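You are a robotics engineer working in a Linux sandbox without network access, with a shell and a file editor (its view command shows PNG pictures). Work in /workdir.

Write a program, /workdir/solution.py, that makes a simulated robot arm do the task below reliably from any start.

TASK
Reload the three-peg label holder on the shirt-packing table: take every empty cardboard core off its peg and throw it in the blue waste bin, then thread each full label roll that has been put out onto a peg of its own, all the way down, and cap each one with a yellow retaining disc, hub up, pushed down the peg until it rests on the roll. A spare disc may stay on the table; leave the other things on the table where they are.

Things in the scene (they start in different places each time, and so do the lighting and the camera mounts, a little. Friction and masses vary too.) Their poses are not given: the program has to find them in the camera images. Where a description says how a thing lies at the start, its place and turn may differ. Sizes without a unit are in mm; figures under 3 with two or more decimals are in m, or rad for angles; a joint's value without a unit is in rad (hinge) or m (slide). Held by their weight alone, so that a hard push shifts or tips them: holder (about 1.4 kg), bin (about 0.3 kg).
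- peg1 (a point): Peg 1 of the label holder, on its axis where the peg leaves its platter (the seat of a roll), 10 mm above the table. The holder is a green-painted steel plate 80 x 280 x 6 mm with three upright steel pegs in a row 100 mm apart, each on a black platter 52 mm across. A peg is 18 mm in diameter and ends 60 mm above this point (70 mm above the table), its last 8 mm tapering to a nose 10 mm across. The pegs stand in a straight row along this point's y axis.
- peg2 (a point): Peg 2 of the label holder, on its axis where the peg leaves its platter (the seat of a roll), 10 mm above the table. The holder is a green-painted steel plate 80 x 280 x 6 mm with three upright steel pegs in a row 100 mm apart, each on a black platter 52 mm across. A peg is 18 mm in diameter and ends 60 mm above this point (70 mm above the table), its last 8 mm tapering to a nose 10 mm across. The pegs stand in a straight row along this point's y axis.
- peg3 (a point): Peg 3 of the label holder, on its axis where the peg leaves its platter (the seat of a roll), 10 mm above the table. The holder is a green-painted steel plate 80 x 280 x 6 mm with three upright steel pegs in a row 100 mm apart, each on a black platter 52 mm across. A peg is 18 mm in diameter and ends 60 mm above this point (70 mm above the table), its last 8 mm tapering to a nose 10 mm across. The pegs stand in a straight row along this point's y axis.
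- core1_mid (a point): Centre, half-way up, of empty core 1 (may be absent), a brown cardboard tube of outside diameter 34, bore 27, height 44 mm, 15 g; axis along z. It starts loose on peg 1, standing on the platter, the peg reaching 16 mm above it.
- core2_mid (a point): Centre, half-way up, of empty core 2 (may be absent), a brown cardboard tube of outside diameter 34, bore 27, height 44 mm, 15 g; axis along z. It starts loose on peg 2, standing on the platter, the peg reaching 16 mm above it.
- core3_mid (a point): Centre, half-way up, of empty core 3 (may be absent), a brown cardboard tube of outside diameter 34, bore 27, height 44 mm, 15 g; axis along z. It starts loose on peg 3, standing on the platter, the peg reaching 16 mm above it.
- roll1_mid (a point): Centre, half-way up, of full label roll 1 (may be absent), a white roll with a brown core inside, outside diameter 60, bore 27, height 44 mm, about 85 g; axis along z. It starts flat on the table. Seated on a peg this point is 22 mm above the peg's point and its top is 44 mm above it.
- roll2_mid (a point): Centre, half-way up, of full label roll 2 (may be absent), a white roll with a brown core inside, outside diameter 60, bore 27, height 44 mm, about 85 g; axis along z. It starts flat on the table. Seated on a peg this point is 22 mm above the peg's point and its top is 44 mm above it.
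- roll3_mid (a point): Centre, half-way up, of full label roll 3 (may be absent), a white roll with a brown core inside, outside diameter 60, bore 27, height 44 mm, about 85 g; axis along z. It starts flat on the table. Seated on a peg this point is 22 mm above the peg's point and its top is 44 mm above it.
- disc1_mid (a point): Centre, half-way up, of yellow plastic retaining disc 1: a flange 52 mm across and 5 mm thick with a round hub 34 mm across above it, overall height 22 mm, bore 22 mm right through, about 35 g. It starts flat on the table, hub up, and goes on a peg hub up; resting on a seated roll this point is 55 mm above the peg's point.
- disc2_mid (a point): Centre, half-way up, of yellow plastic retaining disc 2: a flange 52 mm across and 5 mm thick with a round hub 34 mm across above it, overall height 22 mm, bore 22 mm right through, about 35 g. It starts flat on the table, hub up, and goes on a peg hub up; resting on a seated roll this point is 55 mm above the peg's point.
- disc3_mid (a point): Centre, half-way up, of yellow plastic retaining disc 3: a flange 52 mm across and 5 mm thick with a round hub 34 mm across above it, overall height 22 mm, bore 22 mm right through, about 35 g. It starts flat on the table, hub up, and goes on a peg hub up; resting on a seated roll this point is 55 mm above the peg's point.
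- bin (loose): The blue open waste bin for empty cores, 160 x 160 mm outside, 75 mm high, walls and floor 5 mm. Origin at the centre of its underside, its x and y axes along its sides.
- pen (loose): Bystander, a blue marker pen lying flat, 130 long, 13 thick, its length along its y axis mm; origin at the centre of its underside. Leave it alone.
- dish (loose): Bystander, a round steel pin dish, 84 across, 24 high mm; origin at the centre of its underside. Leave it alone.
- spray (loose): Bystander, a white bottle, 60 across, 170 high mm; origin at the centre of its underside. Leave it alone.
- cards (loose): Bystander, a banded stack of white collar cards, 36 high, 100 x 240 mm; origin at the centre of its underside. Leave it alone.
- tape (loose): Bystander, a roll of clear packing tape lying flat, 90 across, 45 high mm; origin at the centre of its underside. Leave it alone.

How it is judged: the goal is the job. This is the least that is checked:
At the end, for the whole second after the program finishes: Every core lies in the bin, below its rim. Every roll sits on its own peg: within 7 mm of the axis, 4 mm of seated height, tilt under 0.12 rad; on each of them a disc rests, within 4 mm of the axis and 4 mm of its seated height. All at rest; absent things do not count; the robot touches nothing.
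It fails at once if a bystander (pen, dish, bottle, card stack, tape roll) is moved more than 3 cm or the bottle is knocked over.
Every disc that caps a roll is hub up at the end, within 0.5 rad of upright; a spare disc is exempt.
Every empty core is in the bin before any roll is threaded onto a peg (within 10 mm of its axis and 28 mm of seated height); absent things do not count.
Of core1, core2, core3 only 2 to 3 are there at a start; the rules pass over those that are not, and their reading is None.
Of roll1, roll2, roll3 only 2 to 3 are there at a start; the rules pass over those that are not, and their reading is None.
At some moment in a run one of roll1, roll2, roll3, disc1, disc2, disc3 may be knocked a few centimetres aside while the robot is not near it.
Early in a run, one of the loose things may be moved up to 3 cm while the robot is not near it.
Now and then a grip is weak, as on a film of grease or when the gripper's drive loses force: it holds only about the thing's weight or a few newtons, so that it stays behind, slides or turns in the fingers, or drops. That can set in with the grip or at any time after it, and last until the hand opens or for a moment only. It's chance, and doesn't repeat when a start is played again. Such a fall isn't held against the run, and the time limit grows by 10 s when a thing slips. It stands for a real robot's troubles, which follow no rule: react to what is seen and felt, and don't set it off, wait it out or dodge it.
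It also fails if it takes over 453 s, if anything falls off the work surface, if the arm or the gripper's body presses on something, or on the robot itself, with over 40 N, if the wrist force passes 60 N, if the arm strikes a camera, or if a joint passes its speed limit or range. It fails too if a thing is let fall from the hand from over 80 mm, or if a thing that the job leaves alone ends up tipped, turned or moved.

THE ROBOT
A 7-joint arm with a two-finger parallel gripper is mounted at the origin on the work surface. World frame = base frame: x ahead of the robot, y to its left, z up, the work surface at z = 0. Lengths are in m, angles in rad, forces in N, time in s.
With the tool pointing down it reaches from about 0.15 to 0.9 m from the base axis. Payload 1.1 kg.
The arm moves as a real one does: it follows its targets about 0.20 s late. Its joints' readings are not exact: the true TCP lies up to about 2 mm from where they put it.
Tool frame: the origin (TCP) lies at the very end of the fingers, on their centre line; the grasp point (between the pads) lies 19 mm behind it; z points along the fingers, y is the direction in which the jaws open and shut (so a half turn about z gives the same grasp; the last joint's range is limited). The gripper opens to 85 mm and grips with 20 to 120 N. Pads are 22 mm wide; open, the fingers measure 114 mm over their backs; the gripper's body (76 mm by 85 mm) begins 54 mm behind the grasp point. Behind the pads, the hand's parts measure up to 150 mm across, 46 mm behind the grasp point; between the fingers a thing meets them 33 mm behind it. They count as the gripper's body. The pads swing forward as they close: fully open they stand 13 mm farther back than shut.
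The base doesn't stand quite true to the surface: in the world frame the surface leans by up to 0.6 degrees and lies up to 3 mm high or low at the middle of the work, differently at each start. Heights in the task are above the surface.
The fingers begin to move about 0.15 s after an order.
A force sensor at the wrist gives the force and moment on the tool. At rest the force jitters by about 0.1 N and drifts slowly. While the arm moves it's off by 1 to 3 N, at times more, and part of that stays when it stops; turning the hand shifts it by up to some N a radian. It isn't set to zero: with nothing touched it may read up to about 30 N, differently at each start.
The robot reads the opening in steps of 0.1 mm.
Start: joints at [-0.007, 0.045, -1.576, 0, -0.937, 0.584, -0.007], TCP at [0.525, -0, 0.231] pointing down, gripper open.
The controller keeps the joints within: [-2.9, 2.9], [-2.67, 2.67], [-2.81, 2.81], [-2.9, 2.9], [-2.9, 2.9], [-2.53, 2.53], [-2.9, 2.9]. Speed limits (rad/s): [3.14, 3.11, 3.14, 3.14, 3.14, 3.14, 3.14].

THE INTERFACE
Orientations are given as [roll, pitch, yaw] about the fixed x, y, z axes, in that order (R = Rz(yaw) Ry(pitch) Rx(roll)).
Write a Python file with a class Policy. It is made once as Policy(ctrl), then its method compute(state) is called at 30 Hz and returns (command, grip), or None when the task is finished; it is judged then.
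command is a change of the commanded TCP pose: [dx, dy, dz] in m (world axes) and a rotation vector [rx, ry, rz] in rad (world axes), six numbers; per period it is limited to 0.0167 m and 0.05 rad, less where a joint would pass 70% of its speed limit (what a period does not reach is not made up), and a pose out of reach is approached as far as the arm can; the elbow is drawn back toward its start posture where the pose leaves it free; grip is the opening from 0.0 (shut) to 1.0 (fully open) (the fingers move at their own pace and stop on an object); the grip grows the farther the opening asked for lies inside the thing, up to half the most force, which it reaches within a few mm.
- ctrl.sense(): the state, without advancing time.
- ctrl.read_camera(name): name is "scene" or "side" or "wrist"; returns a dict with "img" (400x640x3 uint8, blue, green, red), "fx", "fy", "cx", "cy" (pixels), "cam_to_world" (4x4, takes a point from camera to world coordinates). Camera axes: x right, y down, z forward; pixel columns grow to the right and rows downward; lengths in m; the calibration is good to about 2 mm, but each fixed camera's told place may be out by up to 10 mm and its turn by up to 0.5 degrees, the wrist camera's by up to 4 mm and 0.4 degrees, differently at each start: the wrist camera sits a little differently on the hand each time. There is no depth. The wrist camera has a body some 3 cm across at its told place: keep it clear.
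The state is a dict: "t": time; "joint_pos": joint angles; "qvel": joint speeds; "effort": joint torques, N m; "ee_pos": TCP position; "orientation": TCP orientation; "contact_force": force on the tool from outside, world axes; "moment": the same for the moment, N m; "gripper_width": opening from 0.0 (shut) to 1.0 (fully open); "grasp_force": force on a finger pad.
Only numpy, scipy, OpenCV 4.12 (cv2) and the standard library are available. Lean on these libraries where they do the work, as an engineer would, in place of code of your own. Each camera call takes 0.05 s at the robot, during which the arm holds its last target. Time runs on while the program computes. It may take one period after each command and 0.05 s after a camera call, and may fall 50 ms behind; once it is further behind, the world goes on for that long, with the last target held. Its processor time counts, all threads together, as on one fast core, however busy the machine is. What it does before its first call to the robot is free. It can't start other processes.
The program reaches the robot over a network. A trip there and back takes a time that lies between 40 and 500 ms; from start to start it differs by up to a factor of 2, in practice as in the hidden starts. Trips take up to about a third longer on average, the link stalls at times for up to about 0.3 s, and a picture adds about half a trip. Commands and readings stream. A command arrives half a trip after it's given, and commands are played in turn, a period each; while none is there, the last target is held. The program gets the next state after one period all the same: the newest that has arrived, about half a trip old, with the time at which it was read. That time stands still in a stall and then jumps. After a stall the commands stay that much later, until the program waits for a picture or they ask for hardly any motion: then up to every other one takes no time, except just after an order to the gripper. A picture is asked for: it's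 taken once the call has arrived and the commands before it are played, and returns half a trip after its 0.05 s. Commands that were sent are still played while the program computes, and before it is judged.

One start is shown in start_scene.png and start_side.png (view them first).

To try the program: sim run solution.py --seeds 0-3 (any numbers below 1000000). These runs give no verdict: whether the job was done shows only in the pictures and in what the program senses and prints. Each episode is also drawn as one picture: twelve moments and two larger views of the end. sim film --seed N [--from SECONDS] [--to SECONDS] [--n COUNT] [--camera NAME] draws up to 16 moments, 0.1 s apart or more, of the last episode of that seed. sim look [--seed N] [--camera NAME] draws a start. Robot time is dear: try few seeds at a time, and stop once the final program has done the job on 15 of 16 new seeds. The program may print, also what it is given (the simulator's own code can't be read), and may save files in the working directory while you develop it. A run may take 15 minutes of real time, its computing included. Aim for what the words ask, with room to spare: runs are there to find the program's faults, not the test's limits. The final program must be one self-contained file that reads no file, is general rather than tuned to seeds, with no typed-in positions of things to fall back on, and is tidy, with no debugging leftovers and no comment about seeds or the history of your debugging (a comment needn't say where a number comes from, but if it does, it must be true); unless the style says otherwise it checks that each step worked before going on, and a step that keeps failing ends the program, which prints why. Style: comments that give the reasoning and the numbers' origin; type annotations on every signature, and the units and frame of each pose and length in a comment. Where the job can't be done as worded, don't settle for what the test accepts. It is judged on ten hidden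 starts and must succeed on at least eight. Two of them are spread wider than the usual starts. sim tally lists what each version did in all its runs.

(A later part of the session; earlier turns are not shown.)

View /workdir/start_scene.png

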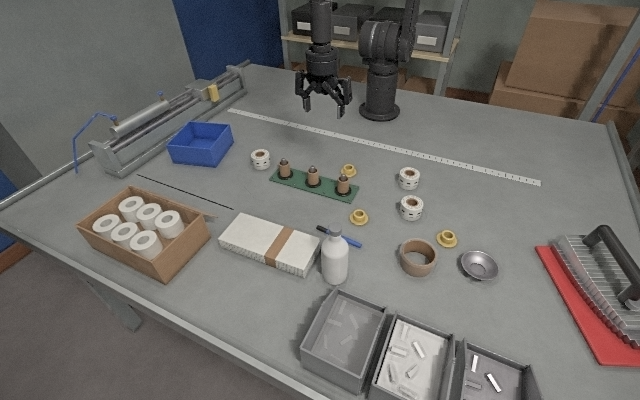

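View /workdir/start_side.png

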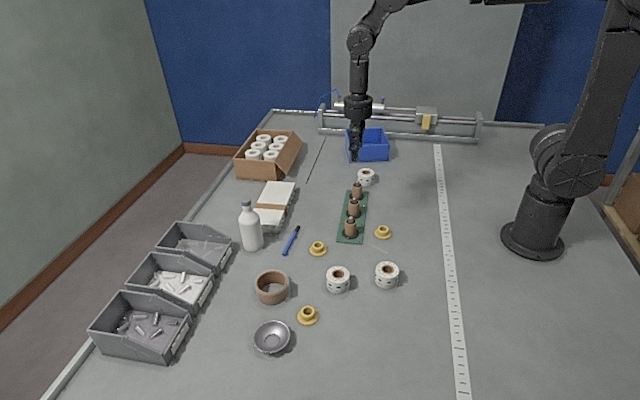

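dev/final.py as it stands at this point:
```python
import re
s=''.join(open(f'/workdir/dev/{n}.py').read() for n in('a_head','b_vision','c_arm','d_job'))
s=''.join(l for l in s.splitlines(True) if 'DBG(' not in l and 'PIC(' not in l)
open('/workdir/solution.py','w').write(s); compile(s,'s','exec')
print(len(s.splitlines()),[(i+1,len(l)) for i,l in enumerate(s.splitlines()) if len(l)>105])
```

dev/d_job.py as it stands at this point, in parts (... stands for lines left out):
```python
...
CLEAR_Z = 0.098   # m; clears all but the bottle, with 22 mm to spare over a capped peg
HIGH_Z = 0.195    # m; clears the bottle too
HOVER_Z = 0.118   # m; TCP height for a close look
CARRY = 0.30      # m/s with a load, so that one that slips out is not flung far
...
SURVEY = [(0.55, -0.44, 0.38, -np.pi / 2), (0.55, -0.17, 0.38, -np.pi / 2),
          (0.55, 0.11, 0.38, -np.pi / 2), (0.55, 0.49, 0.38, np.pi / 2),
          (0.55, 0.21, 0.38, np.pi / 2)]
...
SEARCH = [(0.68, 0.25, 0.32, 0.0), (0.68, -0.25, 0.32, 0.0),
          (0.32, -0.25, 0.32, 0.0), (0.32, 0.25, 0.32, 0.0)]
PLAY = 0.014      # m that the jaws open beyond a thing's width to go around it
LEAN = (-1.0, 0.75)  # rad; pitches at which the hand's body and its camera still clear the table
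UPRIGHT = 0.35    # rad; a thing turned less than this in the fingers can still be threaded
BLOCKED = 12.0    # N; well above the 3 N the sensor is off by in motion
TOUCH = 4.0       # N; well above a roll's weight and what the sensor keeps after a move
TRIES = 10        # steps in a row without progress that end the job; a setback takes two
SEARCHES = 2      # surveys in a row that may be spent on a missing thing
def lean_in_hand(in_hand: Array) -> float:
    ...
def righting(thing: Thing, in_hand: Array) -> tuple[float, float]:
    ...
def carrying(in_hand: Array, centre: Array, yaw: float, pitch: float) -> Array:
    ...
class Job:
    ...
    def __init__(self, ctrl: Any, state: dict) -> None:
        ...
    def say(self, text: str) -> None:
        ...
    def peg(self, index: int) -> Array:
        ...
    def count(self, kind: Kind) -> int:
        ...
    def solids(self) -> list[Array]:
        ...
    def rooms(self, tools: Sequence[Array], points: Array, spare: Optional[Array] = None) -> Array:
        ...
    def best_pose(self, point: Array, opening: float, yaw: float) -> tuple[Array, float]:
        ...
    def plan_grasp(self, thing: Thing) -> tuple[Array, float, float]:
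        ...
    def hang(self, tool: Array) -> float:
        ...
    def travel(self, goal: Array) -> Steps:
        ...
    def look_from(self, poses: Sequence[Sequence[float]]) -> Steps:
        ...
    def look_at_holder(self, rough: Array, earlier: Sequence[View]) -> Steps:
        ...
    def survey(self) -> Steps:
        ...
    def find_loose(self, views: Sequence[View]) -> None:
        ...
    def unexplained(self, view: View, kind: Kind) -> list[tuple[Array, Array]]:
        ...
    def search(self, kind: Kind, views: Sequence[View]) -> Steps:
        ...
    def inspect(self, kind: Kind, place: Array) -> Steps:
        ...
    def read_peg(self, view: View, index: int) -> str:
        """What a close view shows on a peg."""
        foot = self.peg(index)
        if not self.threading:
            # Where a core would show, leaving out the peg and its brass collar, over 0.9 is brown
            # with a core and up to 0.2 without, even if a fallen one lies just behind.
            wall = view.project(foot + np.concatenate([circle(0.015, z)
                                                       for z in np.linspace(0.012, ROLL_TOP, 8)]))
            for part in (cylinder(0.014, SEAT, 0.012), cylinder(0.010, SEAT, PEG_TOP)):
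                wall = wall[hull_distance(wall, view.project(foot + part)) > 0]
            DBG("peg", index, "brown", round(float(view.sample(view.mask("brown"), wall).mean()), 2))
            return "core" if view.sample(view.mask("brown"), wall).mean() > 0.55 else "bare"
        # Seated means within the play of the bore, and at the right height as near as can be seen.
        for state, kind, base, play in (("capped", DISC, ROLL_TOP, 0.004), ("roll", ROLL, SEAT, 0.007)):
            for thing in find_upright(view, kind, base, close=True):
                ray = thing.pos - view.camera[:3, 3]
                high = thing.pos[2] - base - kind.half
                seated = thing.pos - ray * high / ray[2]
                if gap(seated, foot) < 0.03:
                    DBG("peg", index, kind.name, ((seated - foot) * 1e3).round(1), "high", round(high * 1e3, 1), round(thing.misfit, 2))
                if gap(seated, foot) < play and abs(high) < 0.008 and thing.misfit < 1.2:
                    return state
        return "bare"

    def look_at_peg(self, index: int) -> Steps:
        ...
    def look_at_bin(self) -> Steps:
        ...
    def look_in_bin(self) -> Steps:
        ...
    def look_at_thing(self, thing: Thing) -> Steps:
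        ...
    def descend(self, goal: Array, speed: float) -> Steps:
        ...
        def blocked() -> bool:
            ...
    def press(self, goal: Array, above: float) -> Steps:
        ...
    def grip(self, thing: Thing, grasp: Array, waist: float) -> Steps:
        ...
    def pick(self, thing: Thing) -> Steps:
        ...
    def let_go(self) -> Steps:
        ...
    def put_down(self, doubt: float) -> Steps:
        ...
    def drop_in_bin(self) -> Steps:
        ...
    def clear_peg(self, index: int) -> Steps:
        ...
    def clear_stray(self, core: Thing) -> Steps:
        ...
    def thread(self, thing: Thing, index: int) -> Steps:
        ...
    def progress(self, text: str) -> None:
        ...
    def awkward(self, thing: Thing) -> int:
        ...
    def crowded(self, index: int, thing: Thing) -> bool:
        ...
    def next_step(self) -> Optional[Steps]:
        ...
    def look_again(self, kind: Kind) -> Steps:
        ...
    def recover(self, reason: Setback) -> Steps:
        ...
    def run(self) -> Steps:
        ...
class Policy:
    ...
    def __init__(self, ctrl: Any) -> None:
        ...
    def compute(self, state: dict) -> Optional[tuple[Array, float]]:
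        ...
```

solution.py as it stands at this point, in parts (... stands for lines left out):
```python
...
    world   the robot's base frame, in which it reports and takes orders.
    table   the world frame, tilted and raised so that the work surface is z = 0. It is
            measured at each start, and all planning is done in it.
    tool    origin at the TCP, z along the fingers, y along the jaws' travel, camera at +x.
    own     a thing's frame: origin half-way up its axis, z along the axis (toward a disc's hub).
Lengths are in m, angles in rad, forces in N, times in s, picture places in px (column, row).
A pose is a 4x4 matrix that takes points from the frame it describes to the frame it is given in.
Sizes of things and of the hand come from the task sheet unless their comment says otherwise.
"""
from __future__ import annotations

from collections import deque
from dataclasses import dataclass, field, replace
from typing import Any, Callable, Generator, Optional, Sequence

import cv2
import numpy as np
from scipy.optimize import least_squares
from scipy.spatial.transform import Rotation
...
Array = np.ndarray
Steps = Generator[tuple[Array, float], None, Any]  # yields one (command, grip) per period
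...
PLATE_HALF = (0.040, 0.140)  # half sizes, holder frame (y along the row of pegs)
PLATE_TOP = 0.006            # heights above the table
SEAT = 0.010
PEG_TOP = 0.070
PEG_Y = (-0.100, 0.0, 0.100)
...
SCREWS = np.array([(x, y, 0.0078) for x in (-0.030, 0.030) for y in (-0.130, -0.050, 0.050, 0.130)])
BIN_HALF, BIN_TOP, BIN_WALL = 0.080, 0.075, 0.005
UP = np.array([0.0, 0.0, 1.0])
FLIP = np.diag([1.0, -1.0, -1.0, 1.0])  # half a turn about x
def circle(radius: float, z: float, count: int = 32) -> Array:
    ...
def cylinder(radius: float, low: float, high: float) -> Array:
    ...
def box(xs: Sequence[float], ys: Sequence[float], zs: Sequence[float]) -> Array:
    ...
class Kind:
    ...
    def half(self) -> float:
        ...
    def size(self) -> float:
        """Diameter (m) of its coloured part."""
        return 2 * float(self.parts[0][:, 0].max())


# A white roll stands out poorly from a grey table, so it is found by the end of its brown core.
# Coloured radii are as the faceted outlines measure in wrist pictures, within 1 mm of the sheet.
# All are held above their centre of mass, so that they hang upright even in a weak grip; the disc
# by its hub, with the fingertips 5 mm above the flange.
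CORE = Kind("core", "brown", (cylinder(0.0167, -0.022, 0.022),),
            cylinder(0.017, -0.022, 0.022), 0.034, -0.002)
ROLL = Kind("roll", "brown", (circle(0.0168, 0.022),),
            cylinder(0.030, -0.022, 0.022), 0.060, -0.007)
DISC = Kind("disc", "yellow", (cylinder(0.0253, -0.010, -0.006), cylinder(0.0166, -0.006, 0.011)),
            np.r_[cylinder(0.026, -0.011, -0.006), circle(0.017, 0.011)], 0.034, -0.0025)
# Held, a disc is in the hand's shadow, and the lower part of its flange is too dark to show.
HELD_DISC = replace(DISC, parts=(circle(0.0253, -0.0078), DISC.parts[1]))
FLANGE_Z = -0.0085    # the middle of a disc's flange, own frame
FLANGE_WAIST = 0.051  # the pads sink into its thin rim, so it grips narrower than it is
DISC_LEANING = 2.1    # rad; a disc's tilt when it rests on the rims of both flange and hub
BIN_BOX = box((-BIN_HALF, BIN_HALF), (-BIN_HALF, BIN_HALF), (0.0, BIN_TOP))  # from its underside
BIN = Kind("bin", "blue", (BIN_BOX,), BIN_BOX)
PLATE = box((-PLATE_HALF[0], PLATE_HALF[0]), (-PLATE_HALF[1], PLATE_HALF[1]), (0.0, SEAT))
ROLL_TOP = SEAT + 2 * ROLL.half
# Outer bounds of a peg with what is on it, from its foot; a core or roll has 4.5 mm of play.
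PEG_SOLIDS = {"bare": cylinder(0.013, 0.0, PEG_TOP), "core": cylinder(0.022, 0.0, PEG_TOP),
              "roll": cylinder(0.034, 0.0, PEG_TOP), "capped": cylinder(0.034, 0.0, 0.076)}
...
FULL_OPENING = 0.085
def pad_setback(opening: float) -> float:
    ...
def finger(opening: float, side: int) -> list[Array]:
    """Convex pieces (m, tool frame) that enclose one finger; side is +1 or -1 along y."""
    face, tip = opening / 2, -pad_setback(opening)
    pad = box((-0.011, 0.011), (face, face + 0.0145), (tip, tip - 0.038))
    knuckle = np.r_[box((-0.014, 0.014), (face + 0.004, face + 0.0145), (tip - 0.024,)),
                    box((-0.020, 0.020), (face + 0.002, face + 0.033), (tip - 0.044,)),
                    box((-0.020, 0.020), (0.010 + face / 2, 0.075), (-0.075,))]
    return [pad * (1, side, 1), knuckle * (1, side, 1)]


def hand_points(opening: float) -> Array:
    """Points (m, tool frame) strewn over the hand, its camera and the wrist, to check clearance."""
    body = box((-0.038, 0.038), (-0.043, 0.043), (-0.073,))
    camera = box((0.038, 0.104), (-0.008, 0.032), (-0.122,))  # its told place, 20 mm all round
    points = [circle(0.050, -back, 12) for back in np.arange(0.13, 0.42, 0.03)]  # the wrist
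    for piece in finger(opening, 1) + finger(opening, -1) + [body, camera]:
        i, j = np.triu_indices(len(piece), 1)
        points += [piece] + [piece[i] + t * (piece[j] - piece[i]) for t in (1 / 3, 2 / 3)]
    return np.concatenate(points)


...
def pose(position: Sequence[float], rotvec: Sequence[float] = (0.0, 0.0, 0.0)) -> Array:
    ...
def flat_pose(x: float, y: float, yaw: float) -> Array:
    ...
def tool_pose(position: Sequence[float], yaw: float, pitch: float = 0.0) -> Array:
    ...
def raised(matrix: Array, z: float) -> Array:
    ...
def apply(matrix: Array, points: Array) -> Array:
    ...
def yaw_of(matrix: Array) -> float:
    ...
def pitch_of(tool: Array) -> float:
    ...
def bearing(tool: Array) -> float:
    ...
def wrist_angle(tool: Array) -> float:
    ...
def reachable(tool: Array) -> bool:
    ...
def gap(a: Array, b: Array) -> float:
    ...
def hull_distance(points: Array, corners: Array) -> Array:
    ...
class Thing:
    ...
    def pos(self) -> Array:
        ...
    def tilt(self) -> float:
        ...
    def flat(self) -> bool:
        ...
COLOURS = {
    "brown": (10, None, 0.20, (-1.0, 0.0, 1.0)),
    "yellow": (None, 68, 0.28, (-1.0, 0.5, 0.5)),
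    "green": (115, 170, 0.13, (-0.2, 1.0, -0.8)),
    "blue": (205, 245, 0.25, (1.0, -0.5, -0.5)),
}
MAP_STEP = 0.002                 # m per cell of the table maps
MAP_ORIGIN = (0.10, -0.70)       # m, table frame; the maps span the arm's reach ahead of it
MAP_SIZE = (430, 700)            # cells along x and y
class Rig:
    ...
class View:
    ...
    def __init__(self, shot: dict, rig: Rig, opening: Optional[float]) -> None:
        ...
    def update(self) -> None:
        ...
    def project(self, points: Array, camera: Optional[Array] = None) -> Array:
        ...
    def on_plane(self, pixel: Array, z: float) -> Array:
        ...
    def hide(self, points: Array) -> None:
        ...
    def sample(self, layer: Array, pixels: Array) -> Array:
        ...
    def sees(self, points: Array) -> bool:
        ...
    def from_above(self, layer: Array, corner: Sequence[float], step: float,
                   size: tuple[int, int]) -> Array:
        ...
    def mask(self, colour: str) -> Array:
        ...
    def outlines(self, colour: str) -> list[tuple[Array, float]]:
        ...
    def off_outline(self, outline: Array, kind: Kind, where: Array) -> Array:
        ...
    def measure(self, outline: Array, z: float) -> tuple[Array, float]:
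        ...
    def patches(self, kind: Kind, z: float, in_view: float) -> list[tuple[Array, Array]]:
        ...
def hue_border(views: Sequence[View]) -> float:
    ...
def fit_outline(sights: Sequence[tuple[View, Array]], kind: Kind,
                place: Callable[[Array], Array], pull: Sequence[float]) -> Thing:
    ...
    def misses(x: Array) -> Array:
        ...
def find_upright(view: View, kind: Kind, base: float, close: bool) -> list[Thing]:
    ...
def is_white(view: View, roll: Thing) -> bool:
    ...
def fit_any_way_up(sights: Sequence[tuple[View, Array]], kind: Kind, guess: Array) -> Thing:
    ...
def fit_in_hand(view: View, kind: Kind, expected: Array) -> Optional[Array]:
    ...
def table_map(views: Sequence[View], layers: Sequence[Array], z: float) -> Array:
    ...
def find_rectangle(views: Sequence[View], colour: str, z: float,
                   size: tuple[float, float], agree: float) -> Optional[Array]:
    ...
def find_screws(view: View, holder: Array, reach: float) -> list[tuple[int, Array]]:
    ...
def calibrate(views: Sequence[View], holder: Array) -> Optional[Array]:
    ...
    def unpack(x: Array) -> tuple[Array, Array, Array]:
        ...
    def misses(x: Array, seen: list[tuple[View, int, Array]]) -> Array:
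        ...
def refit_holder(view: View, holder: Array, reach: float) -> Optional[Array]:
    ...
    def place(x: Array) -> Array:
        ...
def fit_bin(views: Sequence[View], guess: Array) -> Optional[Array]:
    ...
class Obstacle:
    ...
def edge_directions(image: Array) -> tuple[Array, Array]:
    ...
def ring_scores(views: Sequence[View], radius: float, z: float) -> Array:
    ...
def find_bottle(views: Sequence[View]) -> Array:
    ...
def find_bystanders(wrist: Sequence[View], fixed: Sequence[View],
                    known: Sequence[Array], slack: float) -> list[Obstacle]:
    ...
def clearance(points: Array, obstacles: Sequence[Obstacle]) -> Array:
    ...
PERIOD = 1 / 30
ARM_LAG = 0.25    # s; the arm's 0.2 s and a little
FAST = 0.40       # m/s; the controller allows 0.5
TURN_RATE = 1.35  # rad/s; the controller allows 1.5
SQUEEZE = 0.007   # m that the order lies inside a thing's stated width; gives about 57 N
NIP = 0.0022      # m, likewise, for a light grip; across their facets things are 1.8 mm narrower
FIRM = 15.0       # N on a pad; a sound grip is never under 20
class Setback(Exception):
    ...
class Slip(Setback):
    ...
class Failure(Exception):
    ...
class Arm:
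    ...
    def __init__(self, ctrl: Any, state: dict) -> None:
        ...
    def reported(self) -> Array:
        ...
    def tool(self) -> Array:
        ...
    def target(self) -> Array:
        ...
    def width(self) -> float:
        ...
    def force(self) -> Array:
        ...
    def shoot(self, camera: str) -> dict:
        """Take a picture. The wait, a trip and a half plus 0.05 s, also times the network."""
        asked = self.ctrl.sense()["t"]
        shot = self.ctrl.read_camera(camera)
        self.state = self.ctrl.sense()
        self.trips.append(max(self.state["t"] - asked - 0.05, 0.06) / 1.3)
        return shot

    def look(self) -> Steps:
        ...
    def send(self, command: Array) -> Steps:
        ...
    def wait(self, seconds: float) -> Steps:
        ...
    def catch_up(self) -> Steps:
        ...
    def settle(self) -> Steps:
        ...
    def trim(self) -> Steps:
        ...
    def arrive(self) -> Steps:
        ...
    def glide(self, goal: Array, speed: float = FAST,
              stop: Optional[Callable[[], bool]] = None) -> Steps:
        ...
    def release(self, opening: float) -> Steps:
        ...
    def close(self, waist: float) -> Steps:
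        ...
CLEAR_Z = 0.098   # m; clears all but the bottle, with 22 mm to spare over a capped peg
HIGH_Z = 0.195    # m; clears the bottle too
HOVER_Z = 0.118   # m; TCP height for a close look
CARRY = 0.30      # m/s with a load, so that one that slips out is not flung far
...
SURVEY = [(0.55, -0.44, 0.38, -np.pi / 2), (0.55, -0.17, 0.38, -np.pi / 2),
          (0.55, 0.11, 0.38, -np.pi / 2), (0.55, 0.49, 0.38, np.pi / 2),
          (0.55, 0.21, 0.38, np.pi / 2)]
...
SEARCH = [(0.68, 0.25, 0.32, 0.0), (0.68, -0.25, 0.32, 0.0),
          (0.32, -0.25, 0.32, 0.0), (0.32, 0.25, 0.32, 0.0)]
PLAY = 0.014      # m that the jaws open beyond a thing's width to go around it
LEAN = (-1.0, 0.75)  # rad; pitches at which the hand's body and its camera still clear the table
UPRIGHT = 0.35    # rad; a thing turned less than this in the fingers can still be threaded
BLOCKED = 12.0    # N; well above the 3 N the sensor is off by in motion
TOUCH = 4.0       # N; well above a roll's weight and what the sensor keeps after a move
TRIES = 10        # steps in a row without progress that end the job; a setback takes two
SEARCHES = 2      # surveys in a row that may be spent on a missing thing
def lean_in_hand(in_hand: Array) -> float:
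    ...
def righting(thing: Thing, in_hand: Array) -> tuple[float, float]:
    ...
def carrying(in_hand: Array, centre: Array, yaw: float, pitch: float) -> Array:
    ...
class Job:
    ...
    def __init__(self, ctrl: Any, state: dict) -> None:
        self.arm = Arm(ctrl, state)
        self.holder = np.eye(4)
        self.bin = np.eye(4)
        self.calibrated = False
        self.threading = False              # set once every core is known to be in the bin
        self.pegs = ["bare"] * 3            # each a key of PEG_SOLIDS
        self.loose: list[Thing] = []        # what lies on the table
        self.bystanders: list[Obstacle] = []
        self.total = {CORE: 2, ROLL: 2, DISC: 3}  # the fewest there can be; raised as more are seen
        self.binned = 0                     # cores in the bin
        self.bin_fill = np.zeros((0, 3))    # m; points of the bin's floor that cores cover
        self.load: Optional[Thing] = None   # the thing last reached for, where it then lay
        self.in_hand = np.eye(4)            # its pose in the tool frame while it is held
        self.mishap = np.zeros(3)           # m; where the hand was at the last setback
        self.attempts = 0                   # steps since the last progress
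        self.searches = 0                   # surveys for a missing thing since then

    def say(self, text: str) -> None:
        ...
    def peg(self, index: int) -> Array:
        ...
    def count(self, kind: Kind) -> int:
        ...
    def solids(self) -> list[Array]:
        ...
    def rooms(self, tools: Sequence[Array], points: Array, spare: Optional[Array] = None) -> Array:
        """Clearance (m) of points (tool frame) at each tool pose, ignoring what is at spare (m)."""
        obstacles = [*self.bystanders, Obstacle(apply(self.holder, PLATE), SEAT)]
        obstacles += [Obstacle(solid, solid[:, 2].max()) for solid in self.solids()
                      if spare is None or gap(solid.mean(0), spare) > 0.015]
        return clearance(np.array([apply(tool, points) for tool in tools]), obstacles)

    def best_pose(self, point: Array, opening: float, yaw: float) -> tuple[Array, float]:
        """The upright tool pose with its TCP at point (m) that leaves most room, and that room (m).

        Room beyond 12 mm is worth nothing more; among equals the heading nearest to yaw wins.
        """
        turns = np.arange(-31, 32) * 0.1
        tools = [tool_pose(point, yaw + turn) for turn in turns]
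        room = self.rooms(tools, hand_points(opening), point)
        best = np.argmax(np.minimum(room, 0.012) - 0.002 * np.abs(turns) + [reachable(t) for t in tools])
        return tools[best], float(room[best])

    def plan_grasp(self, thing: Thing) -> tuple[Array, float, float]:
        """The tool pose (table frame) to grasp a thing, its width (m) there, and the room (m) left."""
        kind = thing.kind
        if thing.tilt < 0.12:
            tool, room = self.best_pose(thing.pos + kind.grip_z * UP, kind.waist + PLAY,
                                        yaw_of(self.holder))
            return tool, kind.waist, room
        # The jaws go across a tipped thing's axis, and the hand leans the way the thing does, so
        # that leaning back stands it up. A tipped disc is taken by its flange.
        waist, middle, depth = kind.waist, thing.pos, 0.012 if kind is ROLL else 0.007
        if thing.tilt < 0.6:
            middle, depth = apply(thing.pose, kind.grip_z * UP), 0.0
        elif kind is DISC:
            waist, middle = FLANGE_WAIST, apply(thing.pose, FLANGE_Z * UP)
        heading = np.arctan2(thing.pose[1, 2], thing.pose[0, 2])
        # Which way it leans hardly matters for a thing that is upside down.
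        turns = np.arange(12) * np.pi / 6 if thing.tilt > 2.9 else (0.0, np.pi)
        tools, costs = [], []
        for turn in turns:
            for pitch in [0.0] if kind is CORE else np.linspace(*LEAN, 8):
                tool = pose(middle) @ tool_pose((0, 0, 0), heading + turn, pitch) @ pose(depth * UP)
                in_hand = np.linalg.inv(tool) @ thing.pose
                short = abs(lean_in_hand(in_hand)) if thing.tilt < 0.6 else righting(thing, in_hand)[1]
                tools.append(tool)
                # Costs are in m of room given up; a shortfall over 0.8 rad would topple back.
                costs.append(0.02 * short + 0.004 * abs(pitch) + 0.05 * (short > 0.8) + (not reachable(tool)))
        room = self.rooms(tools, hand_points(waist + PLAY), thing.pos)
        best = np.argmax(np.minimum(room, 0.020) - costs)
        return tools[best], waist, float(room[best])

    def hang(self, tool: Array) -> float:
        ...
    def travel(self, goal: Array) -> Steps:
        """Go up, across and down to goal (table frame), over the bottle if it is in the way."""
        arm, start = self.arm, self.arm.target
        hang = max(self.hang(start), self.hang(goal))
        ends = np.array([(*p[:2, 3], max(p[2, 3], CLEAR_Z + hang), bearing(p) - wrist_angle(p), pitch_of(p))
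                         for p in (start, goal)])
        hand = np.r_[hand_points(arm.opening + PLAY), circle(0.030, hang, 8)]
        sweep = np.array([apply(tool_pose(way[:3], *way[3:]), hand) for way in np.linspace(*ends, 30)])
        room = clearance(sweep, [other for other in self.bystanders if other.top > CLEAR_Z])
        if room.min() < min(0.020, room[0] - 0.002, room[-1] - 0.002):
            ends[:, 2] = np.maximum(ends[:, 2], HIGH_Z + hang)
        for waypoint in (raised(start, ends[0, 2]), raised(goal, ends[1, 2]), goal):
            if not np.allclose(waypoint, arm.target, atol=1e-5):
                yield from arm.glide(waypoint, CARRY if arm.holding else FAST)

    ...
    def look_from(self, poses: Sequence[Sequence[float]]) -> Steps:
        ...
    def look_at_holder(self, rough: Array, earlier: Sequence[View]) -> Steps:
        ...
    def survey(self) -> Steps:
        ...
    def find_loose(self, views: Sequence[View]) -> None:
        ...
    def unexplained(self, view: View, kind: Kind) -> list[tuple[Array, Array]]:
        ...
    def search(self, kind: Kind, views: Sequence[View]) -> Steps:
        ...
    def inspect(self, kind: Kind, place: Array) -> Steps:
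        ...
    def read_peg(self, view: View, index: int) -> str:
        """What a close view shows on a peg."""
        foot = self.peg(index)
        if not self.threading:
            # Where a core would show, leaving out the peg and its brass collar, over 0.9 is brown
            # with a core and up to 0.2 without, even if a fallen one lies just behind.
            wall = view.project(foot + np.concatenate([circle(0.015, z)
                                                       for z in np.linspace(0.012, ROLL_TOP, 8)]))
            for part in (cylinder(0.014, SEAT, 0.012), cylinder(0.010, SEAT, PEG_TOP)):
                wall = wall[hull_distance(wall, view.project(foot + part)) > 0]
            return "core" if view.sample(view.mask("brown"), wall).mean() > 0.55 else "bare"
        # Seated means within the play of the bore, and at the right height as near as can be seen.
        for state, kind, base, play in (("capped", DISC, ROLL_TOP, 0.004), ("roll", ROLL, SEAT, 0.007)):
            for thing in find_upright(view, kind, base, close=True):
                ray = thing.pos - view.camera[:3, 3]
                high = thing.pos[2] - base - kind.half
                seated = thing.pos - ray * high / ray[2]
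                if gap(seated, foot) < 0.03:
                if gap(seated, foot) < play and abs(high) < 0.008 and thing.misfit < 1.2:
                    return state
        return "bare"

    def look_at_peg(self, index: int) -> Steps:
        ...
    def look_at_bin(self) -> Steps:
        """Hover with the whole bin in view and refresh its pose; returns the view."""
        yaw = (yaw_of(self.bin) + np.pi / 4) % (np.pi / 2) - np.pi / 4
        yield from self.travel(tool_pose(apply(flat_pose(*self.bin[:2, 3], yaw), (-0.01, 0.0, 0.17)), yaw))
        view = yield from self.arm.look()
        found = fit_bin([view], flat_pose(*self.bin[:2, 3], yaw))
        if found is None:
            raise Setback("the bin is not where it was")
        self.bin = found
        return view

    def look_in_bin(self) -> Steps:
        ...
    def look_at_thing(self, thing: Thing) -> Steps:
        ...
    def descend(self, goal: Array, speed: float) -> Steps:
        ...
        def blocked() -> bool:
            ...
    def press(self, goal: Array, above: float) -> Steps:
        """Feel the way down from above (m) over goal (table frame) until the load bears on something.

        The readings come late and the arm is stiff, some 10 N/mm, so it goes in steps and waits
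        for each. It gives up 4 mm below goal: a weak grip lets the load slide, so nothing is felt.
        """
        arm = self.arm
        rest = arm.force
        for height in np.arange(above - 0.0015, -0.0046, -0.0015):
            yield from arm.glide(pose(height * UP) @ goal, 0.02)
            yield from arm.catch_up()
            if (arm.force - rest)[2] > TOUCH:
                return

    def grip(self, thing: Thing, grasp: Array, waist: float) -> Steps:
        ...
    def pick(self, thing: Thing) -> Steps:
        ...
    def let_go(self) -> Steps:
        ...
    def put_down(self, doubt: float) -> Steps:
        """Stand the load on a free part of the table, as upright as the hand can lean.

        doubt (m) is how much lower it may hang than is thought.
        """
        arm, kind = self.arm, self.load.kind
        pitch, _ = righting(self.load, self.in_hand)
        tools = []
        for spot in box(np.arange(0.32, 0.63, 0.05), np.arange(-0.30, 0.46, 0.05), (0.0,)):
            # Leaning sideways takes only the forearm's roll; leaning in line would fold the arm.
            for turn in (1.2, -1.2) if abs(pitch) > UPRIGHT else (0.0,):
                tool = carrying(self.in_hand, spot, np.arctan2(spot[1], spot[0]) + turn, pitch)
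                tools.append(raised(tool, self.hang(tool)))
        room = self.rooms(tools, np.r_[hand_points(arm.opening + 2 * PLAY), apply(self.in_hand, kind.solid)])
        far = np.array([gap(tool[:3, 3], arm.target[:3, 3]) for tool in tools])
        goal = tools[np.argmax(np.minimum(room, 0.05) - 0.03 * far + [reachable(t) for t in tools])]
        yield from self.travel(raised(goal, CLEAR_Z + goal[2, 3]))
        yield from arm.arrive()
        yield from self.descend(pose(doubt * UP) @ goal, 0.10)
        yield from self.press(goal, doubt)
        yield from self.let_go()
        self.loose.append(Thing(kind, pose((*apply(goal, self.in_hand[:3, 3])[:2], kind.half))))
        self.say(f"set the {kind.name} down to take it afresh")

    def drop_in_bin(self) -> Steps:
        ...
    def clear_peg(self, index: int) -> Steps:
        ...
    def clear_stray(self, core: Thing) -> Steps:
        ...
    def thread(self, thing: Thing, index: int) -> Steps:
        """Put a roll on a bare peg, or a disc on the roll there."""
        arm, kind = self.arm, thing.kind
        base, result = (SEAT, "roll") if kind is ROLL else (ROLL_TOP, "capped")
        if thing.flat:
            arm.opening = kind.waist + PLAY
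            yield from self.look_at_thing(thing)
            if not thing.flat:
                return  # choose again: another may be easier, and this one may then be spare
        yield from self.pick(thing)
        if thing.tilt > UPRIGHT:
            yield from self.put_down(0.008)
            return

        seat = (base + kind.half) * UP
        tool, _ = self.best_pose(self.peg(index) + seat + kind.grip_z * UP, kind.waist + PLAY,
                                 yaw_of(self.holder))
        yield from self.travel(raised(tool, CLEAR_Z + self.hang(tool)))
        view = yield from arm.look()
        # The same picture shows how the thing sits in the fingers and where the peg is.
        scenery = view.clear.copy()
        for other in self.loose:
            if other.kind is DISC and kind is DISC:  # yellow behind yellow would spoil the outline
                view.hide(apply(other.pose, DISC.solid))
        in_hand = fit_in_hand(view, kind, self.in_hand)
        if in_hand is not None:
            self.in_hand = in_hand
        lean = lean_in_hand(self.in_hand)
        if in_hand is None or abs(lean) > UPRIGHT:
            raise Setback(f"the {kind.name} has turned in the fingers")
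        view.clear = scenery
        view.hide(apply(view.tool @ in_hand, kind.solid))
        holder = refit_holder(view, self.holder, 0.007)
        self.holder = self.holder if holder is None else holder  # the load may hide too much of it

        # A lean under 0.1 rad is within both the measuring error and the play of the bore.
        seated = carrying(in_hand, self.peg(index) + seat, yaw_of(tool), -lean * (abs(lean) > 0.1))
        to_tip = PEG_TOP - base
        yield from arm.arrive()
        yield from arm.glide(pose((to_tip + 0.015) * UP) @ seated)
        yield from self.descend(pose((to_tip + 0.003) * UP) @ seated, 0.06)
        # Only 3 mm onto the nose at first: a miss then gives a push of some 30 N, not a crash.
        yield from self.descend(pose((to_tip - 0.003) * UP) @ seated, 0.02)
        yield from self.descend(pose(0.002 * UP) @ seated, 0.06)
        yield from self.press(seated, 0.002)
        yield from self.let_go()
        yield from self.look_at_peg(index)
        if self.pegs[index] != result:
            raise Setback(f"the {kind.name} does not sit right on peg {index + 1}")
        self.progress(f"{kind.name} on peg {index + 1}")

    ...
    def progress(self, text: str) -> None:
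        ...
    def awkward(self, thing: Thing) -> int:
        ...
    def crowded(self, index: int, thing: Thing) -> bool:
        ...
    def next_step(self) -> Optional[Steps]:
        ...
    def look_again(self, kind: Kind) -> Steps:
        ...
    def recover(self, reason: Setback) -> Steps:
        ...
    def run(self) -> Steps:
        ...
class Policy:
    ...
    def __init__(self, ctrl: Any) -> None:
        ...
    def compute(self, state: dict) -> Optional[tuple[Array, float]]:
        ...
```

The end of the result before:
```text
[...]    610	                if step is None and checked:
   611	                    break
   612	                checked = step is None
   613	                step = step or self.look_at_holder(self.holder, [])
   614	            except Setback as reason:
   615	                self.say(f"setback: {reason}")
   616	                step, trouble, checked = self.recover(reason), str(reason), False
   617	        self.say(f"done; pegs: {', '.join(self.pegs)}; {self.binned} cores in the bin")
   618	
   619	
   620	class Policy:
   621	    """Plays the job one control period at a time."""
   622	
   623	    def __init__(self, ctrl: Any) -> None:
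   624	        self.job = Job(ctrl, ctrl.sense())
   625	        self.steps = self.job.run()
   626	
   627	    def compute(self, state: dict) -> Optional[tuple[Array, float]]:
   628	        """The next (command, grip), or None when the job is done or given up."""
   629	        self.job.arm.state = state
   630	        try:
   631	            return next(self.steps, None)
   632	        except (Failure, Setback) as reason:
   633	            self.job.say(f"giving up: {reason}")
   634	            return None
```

```bash
cd /workdir && sed -n 1,265p dev/b_vision.py | cat -n
```

```text
     1	# ---------------------------------------------------------------- pictures
     2	# Per colour: hue range (degrees), least saturation, and the blue-green-red weights of a channel
     3	# that steps at its edge. Read from white-balanced wrist pictures under varied lighting.
     4	# Brown and yellow come within 5 degrees, so their border (None) is measured at each start.
     5	COLOURS = {
     6	    "brown": (10, None, 0.20, (-1.0, 0.0, 1.0)),
     7	    "yellow": (None, 68, 0.28, (-1.0, 0.5, 0.5)),
     8	    "green": (115, 170, 0.13, (-0.2, 1.0, -0.8)),
     9	    "blue": (205, 245, 0.25, (1.0, -0.5, -0.5)),
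    10	}
    11	MAP_STEP = 0.002                 # m per cell of the table maps
    12	MAP_ORIGIN = (0.10, -0.70)       # m, table frame; the maps span the arm's reach ahead of it
    13	MAP_SIZE = (430, 700)            # cells along x and y
    14	
    15	
    16	@dataclass
    17	class Rig:
    18	    """What has been learnt of the cameras and the table at this start."""
    19	    told_mount: Array                                          # told camera pose, tool frame
    20	    mount_error: Array = field(default_factory=lambda: np.eye(4))  # true camera in the told one
    21	    table: Array = field(default_factory=lambda: np.eye(4))        # table frame in the world
    22	    hue_border: float = 38.0                                       # degrees; brown | yellow
    23	
    24	
    25	class View:
    26	    """One picture, with its colour masks and its geometry in the table frame."""
    27	
    28	    def __init__(self, shot: dict, rig: Rig, opening: Optional[float]) -> None:
    29	        """opening is the jaws' (m) for a wrist picture, None for one from a fixed camera."""
    30	        self.rig, self.told = rig, np.array(shot["cam_to_world"])
    31	        self.on_wrist = opening is not None
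    32	        self.focal = np.array([shot["fx"], shot["fy"]])
    33	        self.centre = np.array([shot["cx"], shot["cy"]])
    34	        self.update()
    35	        image = shot["img"].astype(np.float32) / 255
    36	        # The table is grey, so the nearly grey pixels give the colour of the light.
    37	        sample = image[:280:4, ::4].reshape(-1, 3)
    38	        greys = sample[np.ptp(sample, axis=1) < 0.16 * sample.max(1)]
    39	        light = np.median(greys, axis=0) if len(greys) > 100 else np.ones(3, np.float32)
    40	        self.image = image * (light.mean() / light)
    41	        self.grey = cv2.cvtColor(self.image, cv2.COLOR_BGR2GRAY)
    42	        self.smooth = cv2.GaussianBlur(self.image, (0, 0), 0.8)
    43	        self.hsv = cv2.cvtColor(self.smooth, cv2.COLOR_BGR2HSV)
    44	        self.clear = np.zeros(self.grey.shape, np.uint8)  # 1 where nothing hides the scene
    45	        self.clear[3:-3, 3:-3] = 1
    46	        if self.on_wrist:
    47	            for piece in finger(opening, 1) + finger(opening, -1):
    48	                self.hide(apply(self.tool, piece))
    49	
    50	    def update(self) -> None:
    51	        """Work out the camera's and the tool's pose (table frame) from the rig as now known."""
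    52	        told = np.linalg.inv(self.rig.table) @ self.told
    53	        self.camera = told @ self.rig.mount_error if self.on_wrist else told
    54	        self.tool = told @ np.linalg.inv(self.rig.told_mount)
    55	
    56	    def project(self, points: Array, camera: Optional[Array] = None) -> Array:
    57	        """Pixels of points (m, table frame), seen by this view's camera or one posed as given."""
    58	        camera = self.camera if camera is None else camera
    59	        local = (points - camera[:3, 3]) @ camera[:3, :3]
    60	        return local[..., :2] / np.maximum(local[..., 2:], 0.01) * self.focal + self.centre
    61	
    62	    def on_plane(self, pixel: Array, z: float) -> Array:
    63	        """The point (m, table frame) at height z that a pixel shows."""
    64	        ray = self.camera[:3, :3] @ np.r_[(pixel - self.centre) / self.focal, 1.0]
    65	        return self.camera[:3, 3] + ray * (z - self.camera[2, 3]) / ray[2]
    66	
    67	    def hide(self, points: Array) -> None:
    68	        """Ignore the part of the picture behind a convex body (m, table frame), plus 4 px."""
    69	        hull = cv2.convexHull(self.project(points).astype(np.int32))
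    70	        cv2.fillConvexPoly(self.clear, hull, 0)
    71	        cv2.polylines(self.clear, [hull], True, 0, 8)
    72	
    73	    def sample(self, layer: Array, pixels: Array) -> Array:
    74	        """A picture-sized layer's values at pixels; zero outside the picture."""
    75	        grid = np.float32(pixels if pixels.ndim == 3 else pixels.reshape(-1, 1, 2))
    76	        return cv2.remap(layer, grid, None, cv2.INTER_LINEAR).reshape(pixels.shape[:-1])
    77	
    78	    def sees(self, points: Array) -> bool:
    79	        """Whether all these points (m, table frame) are in the picture and clear of the hand."""
    80	        return bool(self.sample(self.clear, self.project(points)).all())
    81	
    82	    def from_above(self, layer: Array, corner: Sequence[float], step: float,
    83	                   size: tuple[int, int]) -> Array:
    84	        """A layer redrawn on a level grid: first cell at corner (m, table frame), step m a cell."""
    85	        cells = np.float32([(0, 0), (1, 0), (1, 1), (0, 1)]) * np.float32(size)
    86	        pixels = self.project(np.c_[cells * step, np.zeros(4)] + corner)
    87	        warp = cv2.getPerspectiveTransform(cells, pixels.astype(np.float32))
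    88	        return cv2.warpPerspective(layer, warp, size, flags=cv2.INTER_LINEAR | cv2.WARP_INVERSE_MAP)
    89	
    90	    def mask(self, colour: str) -> Array:
    91	        """1 where the picture shows the colour; near-black pixels have no reliable hue."""
    92	        low, high, saturation, _ = COLOURS[colour]
    93	        low, high = low or self.rig.hue_border, high or self.rig.hue_border
    94	        found = cv2.inRange(self.hsv, (low, saturation, 0.10), (high, 1.0, 2.0)) // 255
    95	        return cv2.morphologyEx(found, cv2.MORPH_OPEN, np.ones((2, 2), np.uint8))
    96	
    97	    def outlines(self, colour: str) -> list[tuple[Array, float]]:
    98	        """Each patch of a colour: sub-pixel points of its outline, and the share of it in view.
    99	
   100	        Only points on the patch's convex hull are kept, which drops the bites that things in
   101	        front take out of it. Each is then moved to the steepest change of colour near it, so
   102	        that the outline does not depend on the thresholds.
   103	        """
   104	        channel = self.smooth @ np.float32(COLOURS[colour][3])
   105	        mask = cv2.morphologyEx(self.mask(colour), cv2.MORPH_CLOSE, np.ones((3, 3), np.uint8))
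   106	        found = []
   107	        for contour in cv2.findContours(mask, cv2.RETR_EXTERNAL, cv2.CHAIN_APPROX_NONE)[0]:
   108	            if cv2.contourArea(contour) < 60:
   109	                continue
   110	            points = contour[:, 0].astype(float)
   111	            along = np.roll(points, -4, axis=0) - np.roll(points, 4, axis=0)
   112	            out = along[:, ::-1] * (-1, 1) / (np.linalg.norm(along, axis=1, keepdims=True) + 1e-9)
   113	            clear = self.sample(self.clear, points) > 0
   114	            keep = np.flatnonzero(clear & (hull_distance(points, points) > -2.0))
   115	            keep = keep[::1 + len(keep) // 150]
   116	            if len(keep) < 20:
   117	                continue
   118	            points, out = points[keep], out[keep]
   119	            reach = np.arange(-3.0, 3.1, 0.5)
   120	            fall = -np.diff(self.sample(channel, points[:, None] + out[:, None] * reach[:, None]))
   121	            weight = np.maximum(fall - 0.5 * fall.max(1, keepdims=True), 0) + 1e-9
   122	            shift = weight @ (reach[1:] - 0.25) / weight.sum(1)
   123	            found.append((points + out * shift[:, None], float(clear.mean())))
   124	        return found
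   125	
   126	    def off_outline(self, outline: Array, kind: Kind, where: Array) -> Array:
   127	        """Signed distance (px) of outline points from a thing posed at where (table frame)."""
   128	        if kind is ROLL and (self.camera[:3, 3] - where[:3, 3]) @ where[:3, 2] < 0:
   129	            where = where @ FLIP  # the end that shows is the one facing the camera
   130	        return np.min([hull_distance(outline, self.project(apply(where, part)))
   131	                       for part in kind.parts], axis=0)
   132	
   133	    def measure(self, outline: Array, z: float) -> tuple[Array, float]:
   134	        """Middle (m, table frame) and greatest width (m) of an outline, if it is at height z."""
   135	        middle, radius = cv2.minEnclosingCircle(outline.astype(np.float32))
   136	        point = self.on_plane(np.array(middle), z)
   137	        depth = (point - self.camera[:3, 3]) @ self.camera[:3, 2]
   138	        return point, float(2 * radius * depth / self.focal[0])
   139	
   140	    def patches(self, kind: Kind, z: float, in_view: float) -> list[tuple[Array, Array]]:
   141	        """Outline and middle (m, table frame) of each patch that could be a kind at height z (m).
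   142	
   143	        in_view is the least share of the outline that must be clear of the hand and the frame.
   144	        """
   145	        found = []
   146	        for outline, share in self.outlines(kind.colour):
   147	            middle, width = self.measure(outline, z)
   148	            if share >= in_view and 0.75 < width / kind.size < 2.0:
   149	                found.append((outline, middle))
   150	        return found
   151	
   152	
   153	def hue_border(views: Sequence[View]) -> float:
   154	    """The hue (degrees) that parts brown from yellow, given views that show the discs.
   155	
   156	    Cores have been seen at 26 to 36 degrees and discs at 41 to 55, each spread by about 3.
   157	    """
   158	    hues = np.concatenate([view.hsv[cv2.inRange(view.hsv, (38, 0.4, 0.3), (68, 1.0, 2.0)) > 0, 0]
   159	                           for view in views])
   160	    return float(np.clip(np.median(hues) - 4.0, 35.0, 41.0)) if len(hues) else 38.0
   161	
   162	
   163	def fit_outline(sights: Sequence[tuple[View, Array]], kind: Kind,
   164	                place: Callable[[Array], Array], pull: Sequence[float]) -> Thing:
   165	    """Fit a kind of thing to its outline in one or more views.
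   166	
   167	    place turns the unknowns, in units of about a millimetre and zero at the first guess, into a
   168	    pose (table frame). pull (px per unit) draws each toward zero where the outline leaves it open.
   169	    """
   170	    def misses(x: Array) -> Array:
   171	        where = place(x)
   172	        return np.concatenate([view.off_outline(outline, kind, where) for view, outline in sights]
   173	                              + [x * pull])
   174	
   175	    result = least_squares(misses, np.zeros(len(pull)), loss="soft_l1", f_scale=0.7, x_scale=5.0,
   176	                           xtol=1e-3, ftol=1e-3, max_nfev=25)
   177	    return Thing(kind, place(result.x), float(np.abs(result.fun[:-len(pull)]).mean()))
   178	
   179	
   180	def find_upright(view: View, kind: Kind, base: float, close: bool) -> list[Thing]:
   181	    """Each likely patch, fitted as an upright thing that stands at height base (m, table frame).
   182	
   183	    In a close view a thing's apparent size tells its height too, so the height is left free, and
   184	    things half hidden by the hand are still worth fitting.
   185	    """
   186	    found = []
   187	    seen_z = base + kind.half + float(np.concatenate(kind.parts)[:, 2].mean())
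   188	    for outline, middle in view.patches(kind, seen_z, 0.5 if close else 0.9):
   189	        guess = np.r_[middle[:2], base + kind.half]
   190	        found.append(fit_outline([(view, outline)], kind,
   191	                                 lambda d: pose(guess + d * (1, 1, close) / 1e3), (0.02, 0.02, 0.1)))
   192	    return found
   193	
   194	
   195	def is_white(view: View, roll: Thing) -> bool:
   196	    """Whether a supposed roll's top is brighter than the table; a lit one reads 1.2 to 1.5 times."""
   197	    face = view.sample(view.grey, view.project(roll.pos + circle(0.024, ROLL.half)))
   198	    return bool(np.median(face) > 1.1 * np.median(view.grey[:280]))
   199	
   200	
   201	def fit_any_way_up(sights: Sequence[tuple[View, Array]], kind: Kind, guess: Array) -> Thing:
   202	    """Fit position and axis to outlines from several views; guess is near it (m, table frame)."""
   203	    turns = [(0.0, 0.0)] + [(yaw, np.pi / 2) for yaw in np.arange(4) * np.pi / 4]
   204	    if kind is DISC:  # it can also lie hub down, or lean on the rims of flange and hub
   205	        turns = [(0.0, 0.0), (0.0, np.pi)] + [(yaw, DISC_LEANING) for yaw in np.arange(6) * np.pi / 3]
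   206	    fits = []
   207	    for yaw, tilt in turns:
   208	        start = pose(guess, yaw * UP) @ pose((0, 0, 0), (0.0, tilt, 0.0))
   209	        fits.append(fit_outline(sights, kind, lambda d: start @ pose(d[:3] / 1e3, (*d[3:] / 30, 0.0)),
   210	                                [0.02] * 5))
   211	    best = min(fits, key=lambda thing: thing.misfit)
   212	    DBG("anyway", kind.name, len(sights), [round(f.misfit, 2) for f in fits], (best.pos * 1e3).round(1), best.pose[:3, 2].round(2))
   213	    if kind is not DISC and best.tilt > np.pi / 2:  # a core's or a roll's ends are alike
   214	        best.pose = best.pose @ FLIP
   215	    return best
   216	
   217	
   218	def fit_in_hand(view: View, kind: Kind, expected: Array) -> Optional[Array]:
   219	    """A held thing's pose (tool frame), given where it was; None if it can't be made out.
   220	
   221	    The pads fix it along y, and a slip slides it along the fingers or turns it about y.
   222	    """
   223	    kind = HELD_DISC if kind is DISC else kind
   224	    outlines = [outline for outline, _ in view.outlines(kind.colour)
   225	                if np.median(np.abs(view.off_outline(outline, kind, view.tool @ expected))) < 40]
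   226	    if not outlines:
   227	        return None
   228	    centre, attitude = expected[:3, 3], pose(-expected[:3, 3]) @ expected
   229	    # An outline hardly tells a slight turn from a shift, so a turn is believed only if needed.
   230	    for turn, allowed in ((0.0, 0.9), (1 / 30, 1.5)):
   231	        found = fit_outline(
   232	            [(view, np.concatenate(outlines))], kind,
   233	            lambda d: view.tool @ pose(centre + d[:3] / 1e3, (0, turn * d[3], 0)) @ attitude,
   234	            (1.0, 1.0, 0.1, 0.1))
   235	        where = np.linalg.inv(view.tool) @ found.pose
   236	        DBG("held", kind.name, len(outlines), ((where - expected)[:3, 3] * 1e3).round(1), "tilt", round(where[0, 2], 3), round(found.misfit, 2))
   237	        between_pads = (np.abs(where[:3, 3] - centre) < (0.012, 0.005, 0.025)).all()
   238	        if found.misfit < allowed and between_pads:
   239	            return where
   240	    return None
   241	
   242	
   243	# ---------------------------------------------------------------- the holder and the calibration
   244	def table_map(views: Sequence[View], layers: Sequence[Array], z: float) -> Array:
   245	    """The mean of one layer per view, drawn on the table map as if all lay at height z (m)."""
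   246	    corner = (*MAP_ORIGIN, z)
   247	    total, count = 0.0, 0.0
   248	    for view, layer in zip(views, layers):
   249	        clear = view.clear.astype(np.float32)
   250	        total = total + view.from_above(layer * clear, corner, MAP_STEP, MAP_SIZE)
   251	        count = count + view.from_above(clear, corner, MAP_STEP, MAP_SIZE)
   252	    return total / np.maximum(count, 1.0)
   253	
   254	
   255	def find_rectangle(views: Sequence[View], colour: str, z: float,
   256	                   size: tuple[float, float], agree: float) -> Optional[Array]:
   257	    """Pose (table frame) of the patch of a colour at height z (m) most like a rectangle of this
   258	    size (m, short side along x, long side along y); None if none is within a factor of two.
   259	
   260	    agree is the share of the views that must show the colour at a place.
   261	    """
   262	    patch = (table_map(views, [view.mask(colour) for view in views], z) > agree).astype(np.uint8)
   263	    patch = cv2.morphologyEx(patch, cv2.MORPH_CLOSE, np.ones((3, 3), np.uint8))
   264	    best, least = None, np.log(2.0)
   265	    for contour in cv2.findContours(patch, cv2.RETR_EXTERNAL, cv2.CHAIN_APPROX_SIMPLE)[0]:
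```

```bash
cd /workdir && python3 - <<'EOF'
def sub(f, pairs):
    p=f'dev/{f}.py'; s=open(p).read()
    for a,b in pairs:
        assert s.count(a)==1,(f,a,s.count(a))
        s=s.replace(a,b)
    open(p,'w').write(s)

sub('a_head',[
('''Sizes of things and of the hand come from the task sheet unless their comment says otherwise.
''','''Sizes of things and of the hand come from the task sheet unless their comment says otherwise.
Margins, speeds and thresholds without a stated source are engineering choices.
'''),
("# Held, a disc is in the hand's shadow, and the lower part of its flange is too dark to show.",
 "# In pictures of a held disc, the side of its flange is too dark to show as yellow."),
("FLANGE_WAIST = 0.051  # the pads sink into its thin rim, so it grips narrower than it is",
 "FLANGE_WAIST = 0.051  # 1 mm under the sheet's size, for a firmer grip on so thin a rim"),
('''    """Convex pieces (m, tool frame) that enclose one finger; side is +1 or -1 along y."""
''','''    """Convex pieces (m, tool frame) that enclose one finger; side is +1 or -1 along y.

    The sheet gives only the pad and the greatest width; the knuckle between is an estimate.
    """
'''),
("for back in np.arange(0.13, 0.42, 0.03)]  # the wrist","for back in np.arange(0.13, 0.42, 0.03)]  # wrist, estimated"),
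])
sub('b_vision',[
('''MAP_STEP = 0.002                 # m per cell of the table maps''',
 '''ABOVE_FINGERS = 280              # px; the rows of a wrist picture that the hand leaves free
MAP_STEP = 0.002                 # m per cell of the table maps'''),
("image[:280:4, ::4]","image[:ABOVE_FINGERS:4, ::4]"),
("view.grey[:280]","view.grey[:ABOVE_FINGERS]"),
('''        self.image = image * (light.mean() / light)
        self.grey = cv2.cvtColor(self.image, cv2.COLOR_BGR2GRAY)
        self.smooth = cv2.GaussianBlur(self.image, (0, 0), 0.8)
''','''        image = image * (light.mean() / light)
        self.grey = cv2.cvtColor(image, cv2.COLOR_BGR2GRAY)
        self.smooth = cv2.GaussianBlur(image, (0, 0), 0.8)
'''),
("        self.rig, self.told = rig, np.array(shot[\"cam_to_world\"])\n",
 "        self.rig = rig\n        self.told = np.array(shot[\"cam_to_world\"])  # the camera's told pose, world frame\n"),
])
sub('c_arm',[
('''        """Take a picture. The wait, a trip and a half plus 0.05 s, also times the network."""
''','''        """Take a picture. The wait, a trip and a half plus 0.05 s, also times the network.

        Dividing by 1.3 rather than 1.5 errs long, so that later waits for readings suffice.
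        """
'''),
])
sub('d_job',[
('''                if gap(seated, foot) < 0.03:
                    DBG(''','''                if gap(seated, foot) < 0.03: DBG('''),
("It gives up 4 mm below goal:","It ends some 4 mm below goal:"),
('''        self.holder = np.eye(4)
        self.bin = np.eye(4)
''','''        self.holder = np.eye(4)             # pose; origin on the table under the middle peg
        self.bin = np.eye(4)                # pose; origin in the middle of its underside
'''),
("# m; points of the bin's floor that cores cover","# m, bin frame; the points of its floor that cores cover"),
("# m; where the hand was at the last setback","# m; where the TCP was at the last setback"),
('''    def best_pose(self, point: Array, opening: float, yaw: float) -> tuple[Array, float]:
        """The upright tool pose with its TCP at point (m) that leaves most room, and that room (m).

        Room beyond 12 mm is worth nothing more; among equals the heading nearest to yaw wins.
        """
        turns = np.arange(-31, 32) * 0.1
''','''    def best_pose(self, point: Array, opening: float) -> tuple[Array, float]:
        """The upright tool pose with its TCP at point (m) that leaves most room, and that room (m).

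        Room beyond 12 mm is worth nothing more. Among equals the heading nearest to the holder's
        wins, which saves turning the hand and shows most of the holder.
        """
        yaw, turns = yaw_of(self.holder), np.arange(-31, 32) * 0.1
'''),
('''        best = np.argmax(np.minimum(room, 0.012) - 0.002 * np.abs(turns) + [reachable(t) for t in tools])
''','''        merit = np.minimum(room, 0.012) - 0.002 * np.abs(turns)
        best = np.argmax(merit + [reachable(tool) for tool in tools])
'''),
('''            tool, room = self.best_pose(thing.pos + kind.grip_z * UP, kind.waist + PLAY,
                                        yaw_of(self.holder))
''','''            tool, room = self.best_pose(thing.pos + kind.grip_z * UP, kind.waist + PLAY)
'''),
('''        tool, _ = self.best_pose(self.peg(index) + seat + kind.grip_z * UP, kind.waist + PLAY,
                                 yaw_of(self.holder))
''','''        tool, _ = self.best_pose(self.peg(index) + seat + kind.grip_z * UP, kind.waist + PLAY)
'''),
('''                costs.append(0.02 * short + 0.004 * abs(pitch) + 0.05 * (short > 0.8) + (not reachable(tool)))
''','''                cost = 0.02 * short + 0.004 * abs(pitch) + 0.05 * (short > 0.8)
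                costs.append(cost + (not reachable(tool)))
'''),
('''        ends = np.array([(*p[:2, 3], max(p[2, 3], CLEAR_Z + hang), bearing(p) - wrist_angle(p), pitch_of(p))
                         for p in (start, goal)])
''','''        # Each end of the level stretch: TCP x, y, z (m), then yaw, unwrapped, and pitch (rad).
        ends = np.array([(*p[:2, 3], max(p[2, 3], CLEAR_Z + hang), bearing(p) - wrist_angle(p),
                          pitch_of(p)) for p in (start, goal)])
'''),
('''        yield from self.travel(tool_pose(apply(flat_pose(*self.bin[:2, 3], yaw), (-0.01, 0.0, 0.17)), yaw))
        view = yield from self.arm.look()
        found = fit_bin([view], flat_pose(*self.bin[:2, 3], yaw))
''','''        guess = flat_pose(*self.bin[:2, 3], yaw)  # a square, so the least turned of its four poses
        yield from self.travel(tool_pose(apply(guess, (-0.01, 0.0, 0.17)), yaw))
        view = yield from self.arm.look()
        found = fit_bin([view], guess)
'''),
('''        room = self.rooms(tools, np.r_[hand_points(arm.opening + 2 * PLAY), apply(self.in_hand, kind.solid)])
''','''        laden = np.r_[hand_points(arm.opening + 2 * PLAY), apply(self.in_hand, kind.solid)]
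        room = self.rooms(tools, laden)
'''),
])
EOF
python3 dev/final.py; grep -n -i "dbg\|pic(\|t2\b\|seed\|debug\|\.image" solution.py; python3 -m pyflakes solution.py 2>&1 | head; sim tally
```

```text
1549 [(1462, 106)]
version 1, dev/probe.py: 1 runs, on seeds 1; peak wrist force 1 N, highest fall 0 mm, largest shift of a thing to be left alone 0 mm
version 2, dev/probe2.py: 3 runs, on seeds 3,8,11; peak wrist force 1 N, highest fall 0 mm, largest shift of a thing to be left alone 0 mm
version 3, dev/run.py: 2 runs, on seeds 1-2; peak wrist force 41 N, highest fall 4 mm, largest shift of a thing to be left alone 0 mm
version 4, dev/run.py: 3 runs, on seeds 3,8,11; peak wrist force 38 N, highest fall 22 mm, largest shift of a thing to be left alone 0 mm
version 5, dev/run_lean.py: 1 runs, on seeds 21; peak wrist force 5 N, highest fall 0 mm, largest shift of a thing to be left alone 0 mm
version 6, dev/run_roll.py: 1 runs, on seeds 20; peak wrist force 36 N, highest fall 0 mm, largest shift of a thing to be left alone 0 mm
version 7, dev/run_invert.py: 1 runs, on seeds 22; peak wrist force 14 N, highest fall 2 mm, largest shift of a thing to be left alone 0 mm
version 8, dev/run.py: 2 runs, on seeds 23-24; peak wrist force 14 N, highest fall 73 mm, largest shift of a thing to be left alone 0 mm
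version 9, dev/run_invert.py: 1 runs, on seeds 25; peak wrist force 38 N, highest fall 2 mm, largest shift of a thing to be left alone 0 mm
version 10, dev/run.py: 3 runs, on seeds 23-24,26; peak wrist force 41 N, highest fall 82 mm, largest shift of a thing to be left alone 38 mm
The program as it stands hasn't run.
```

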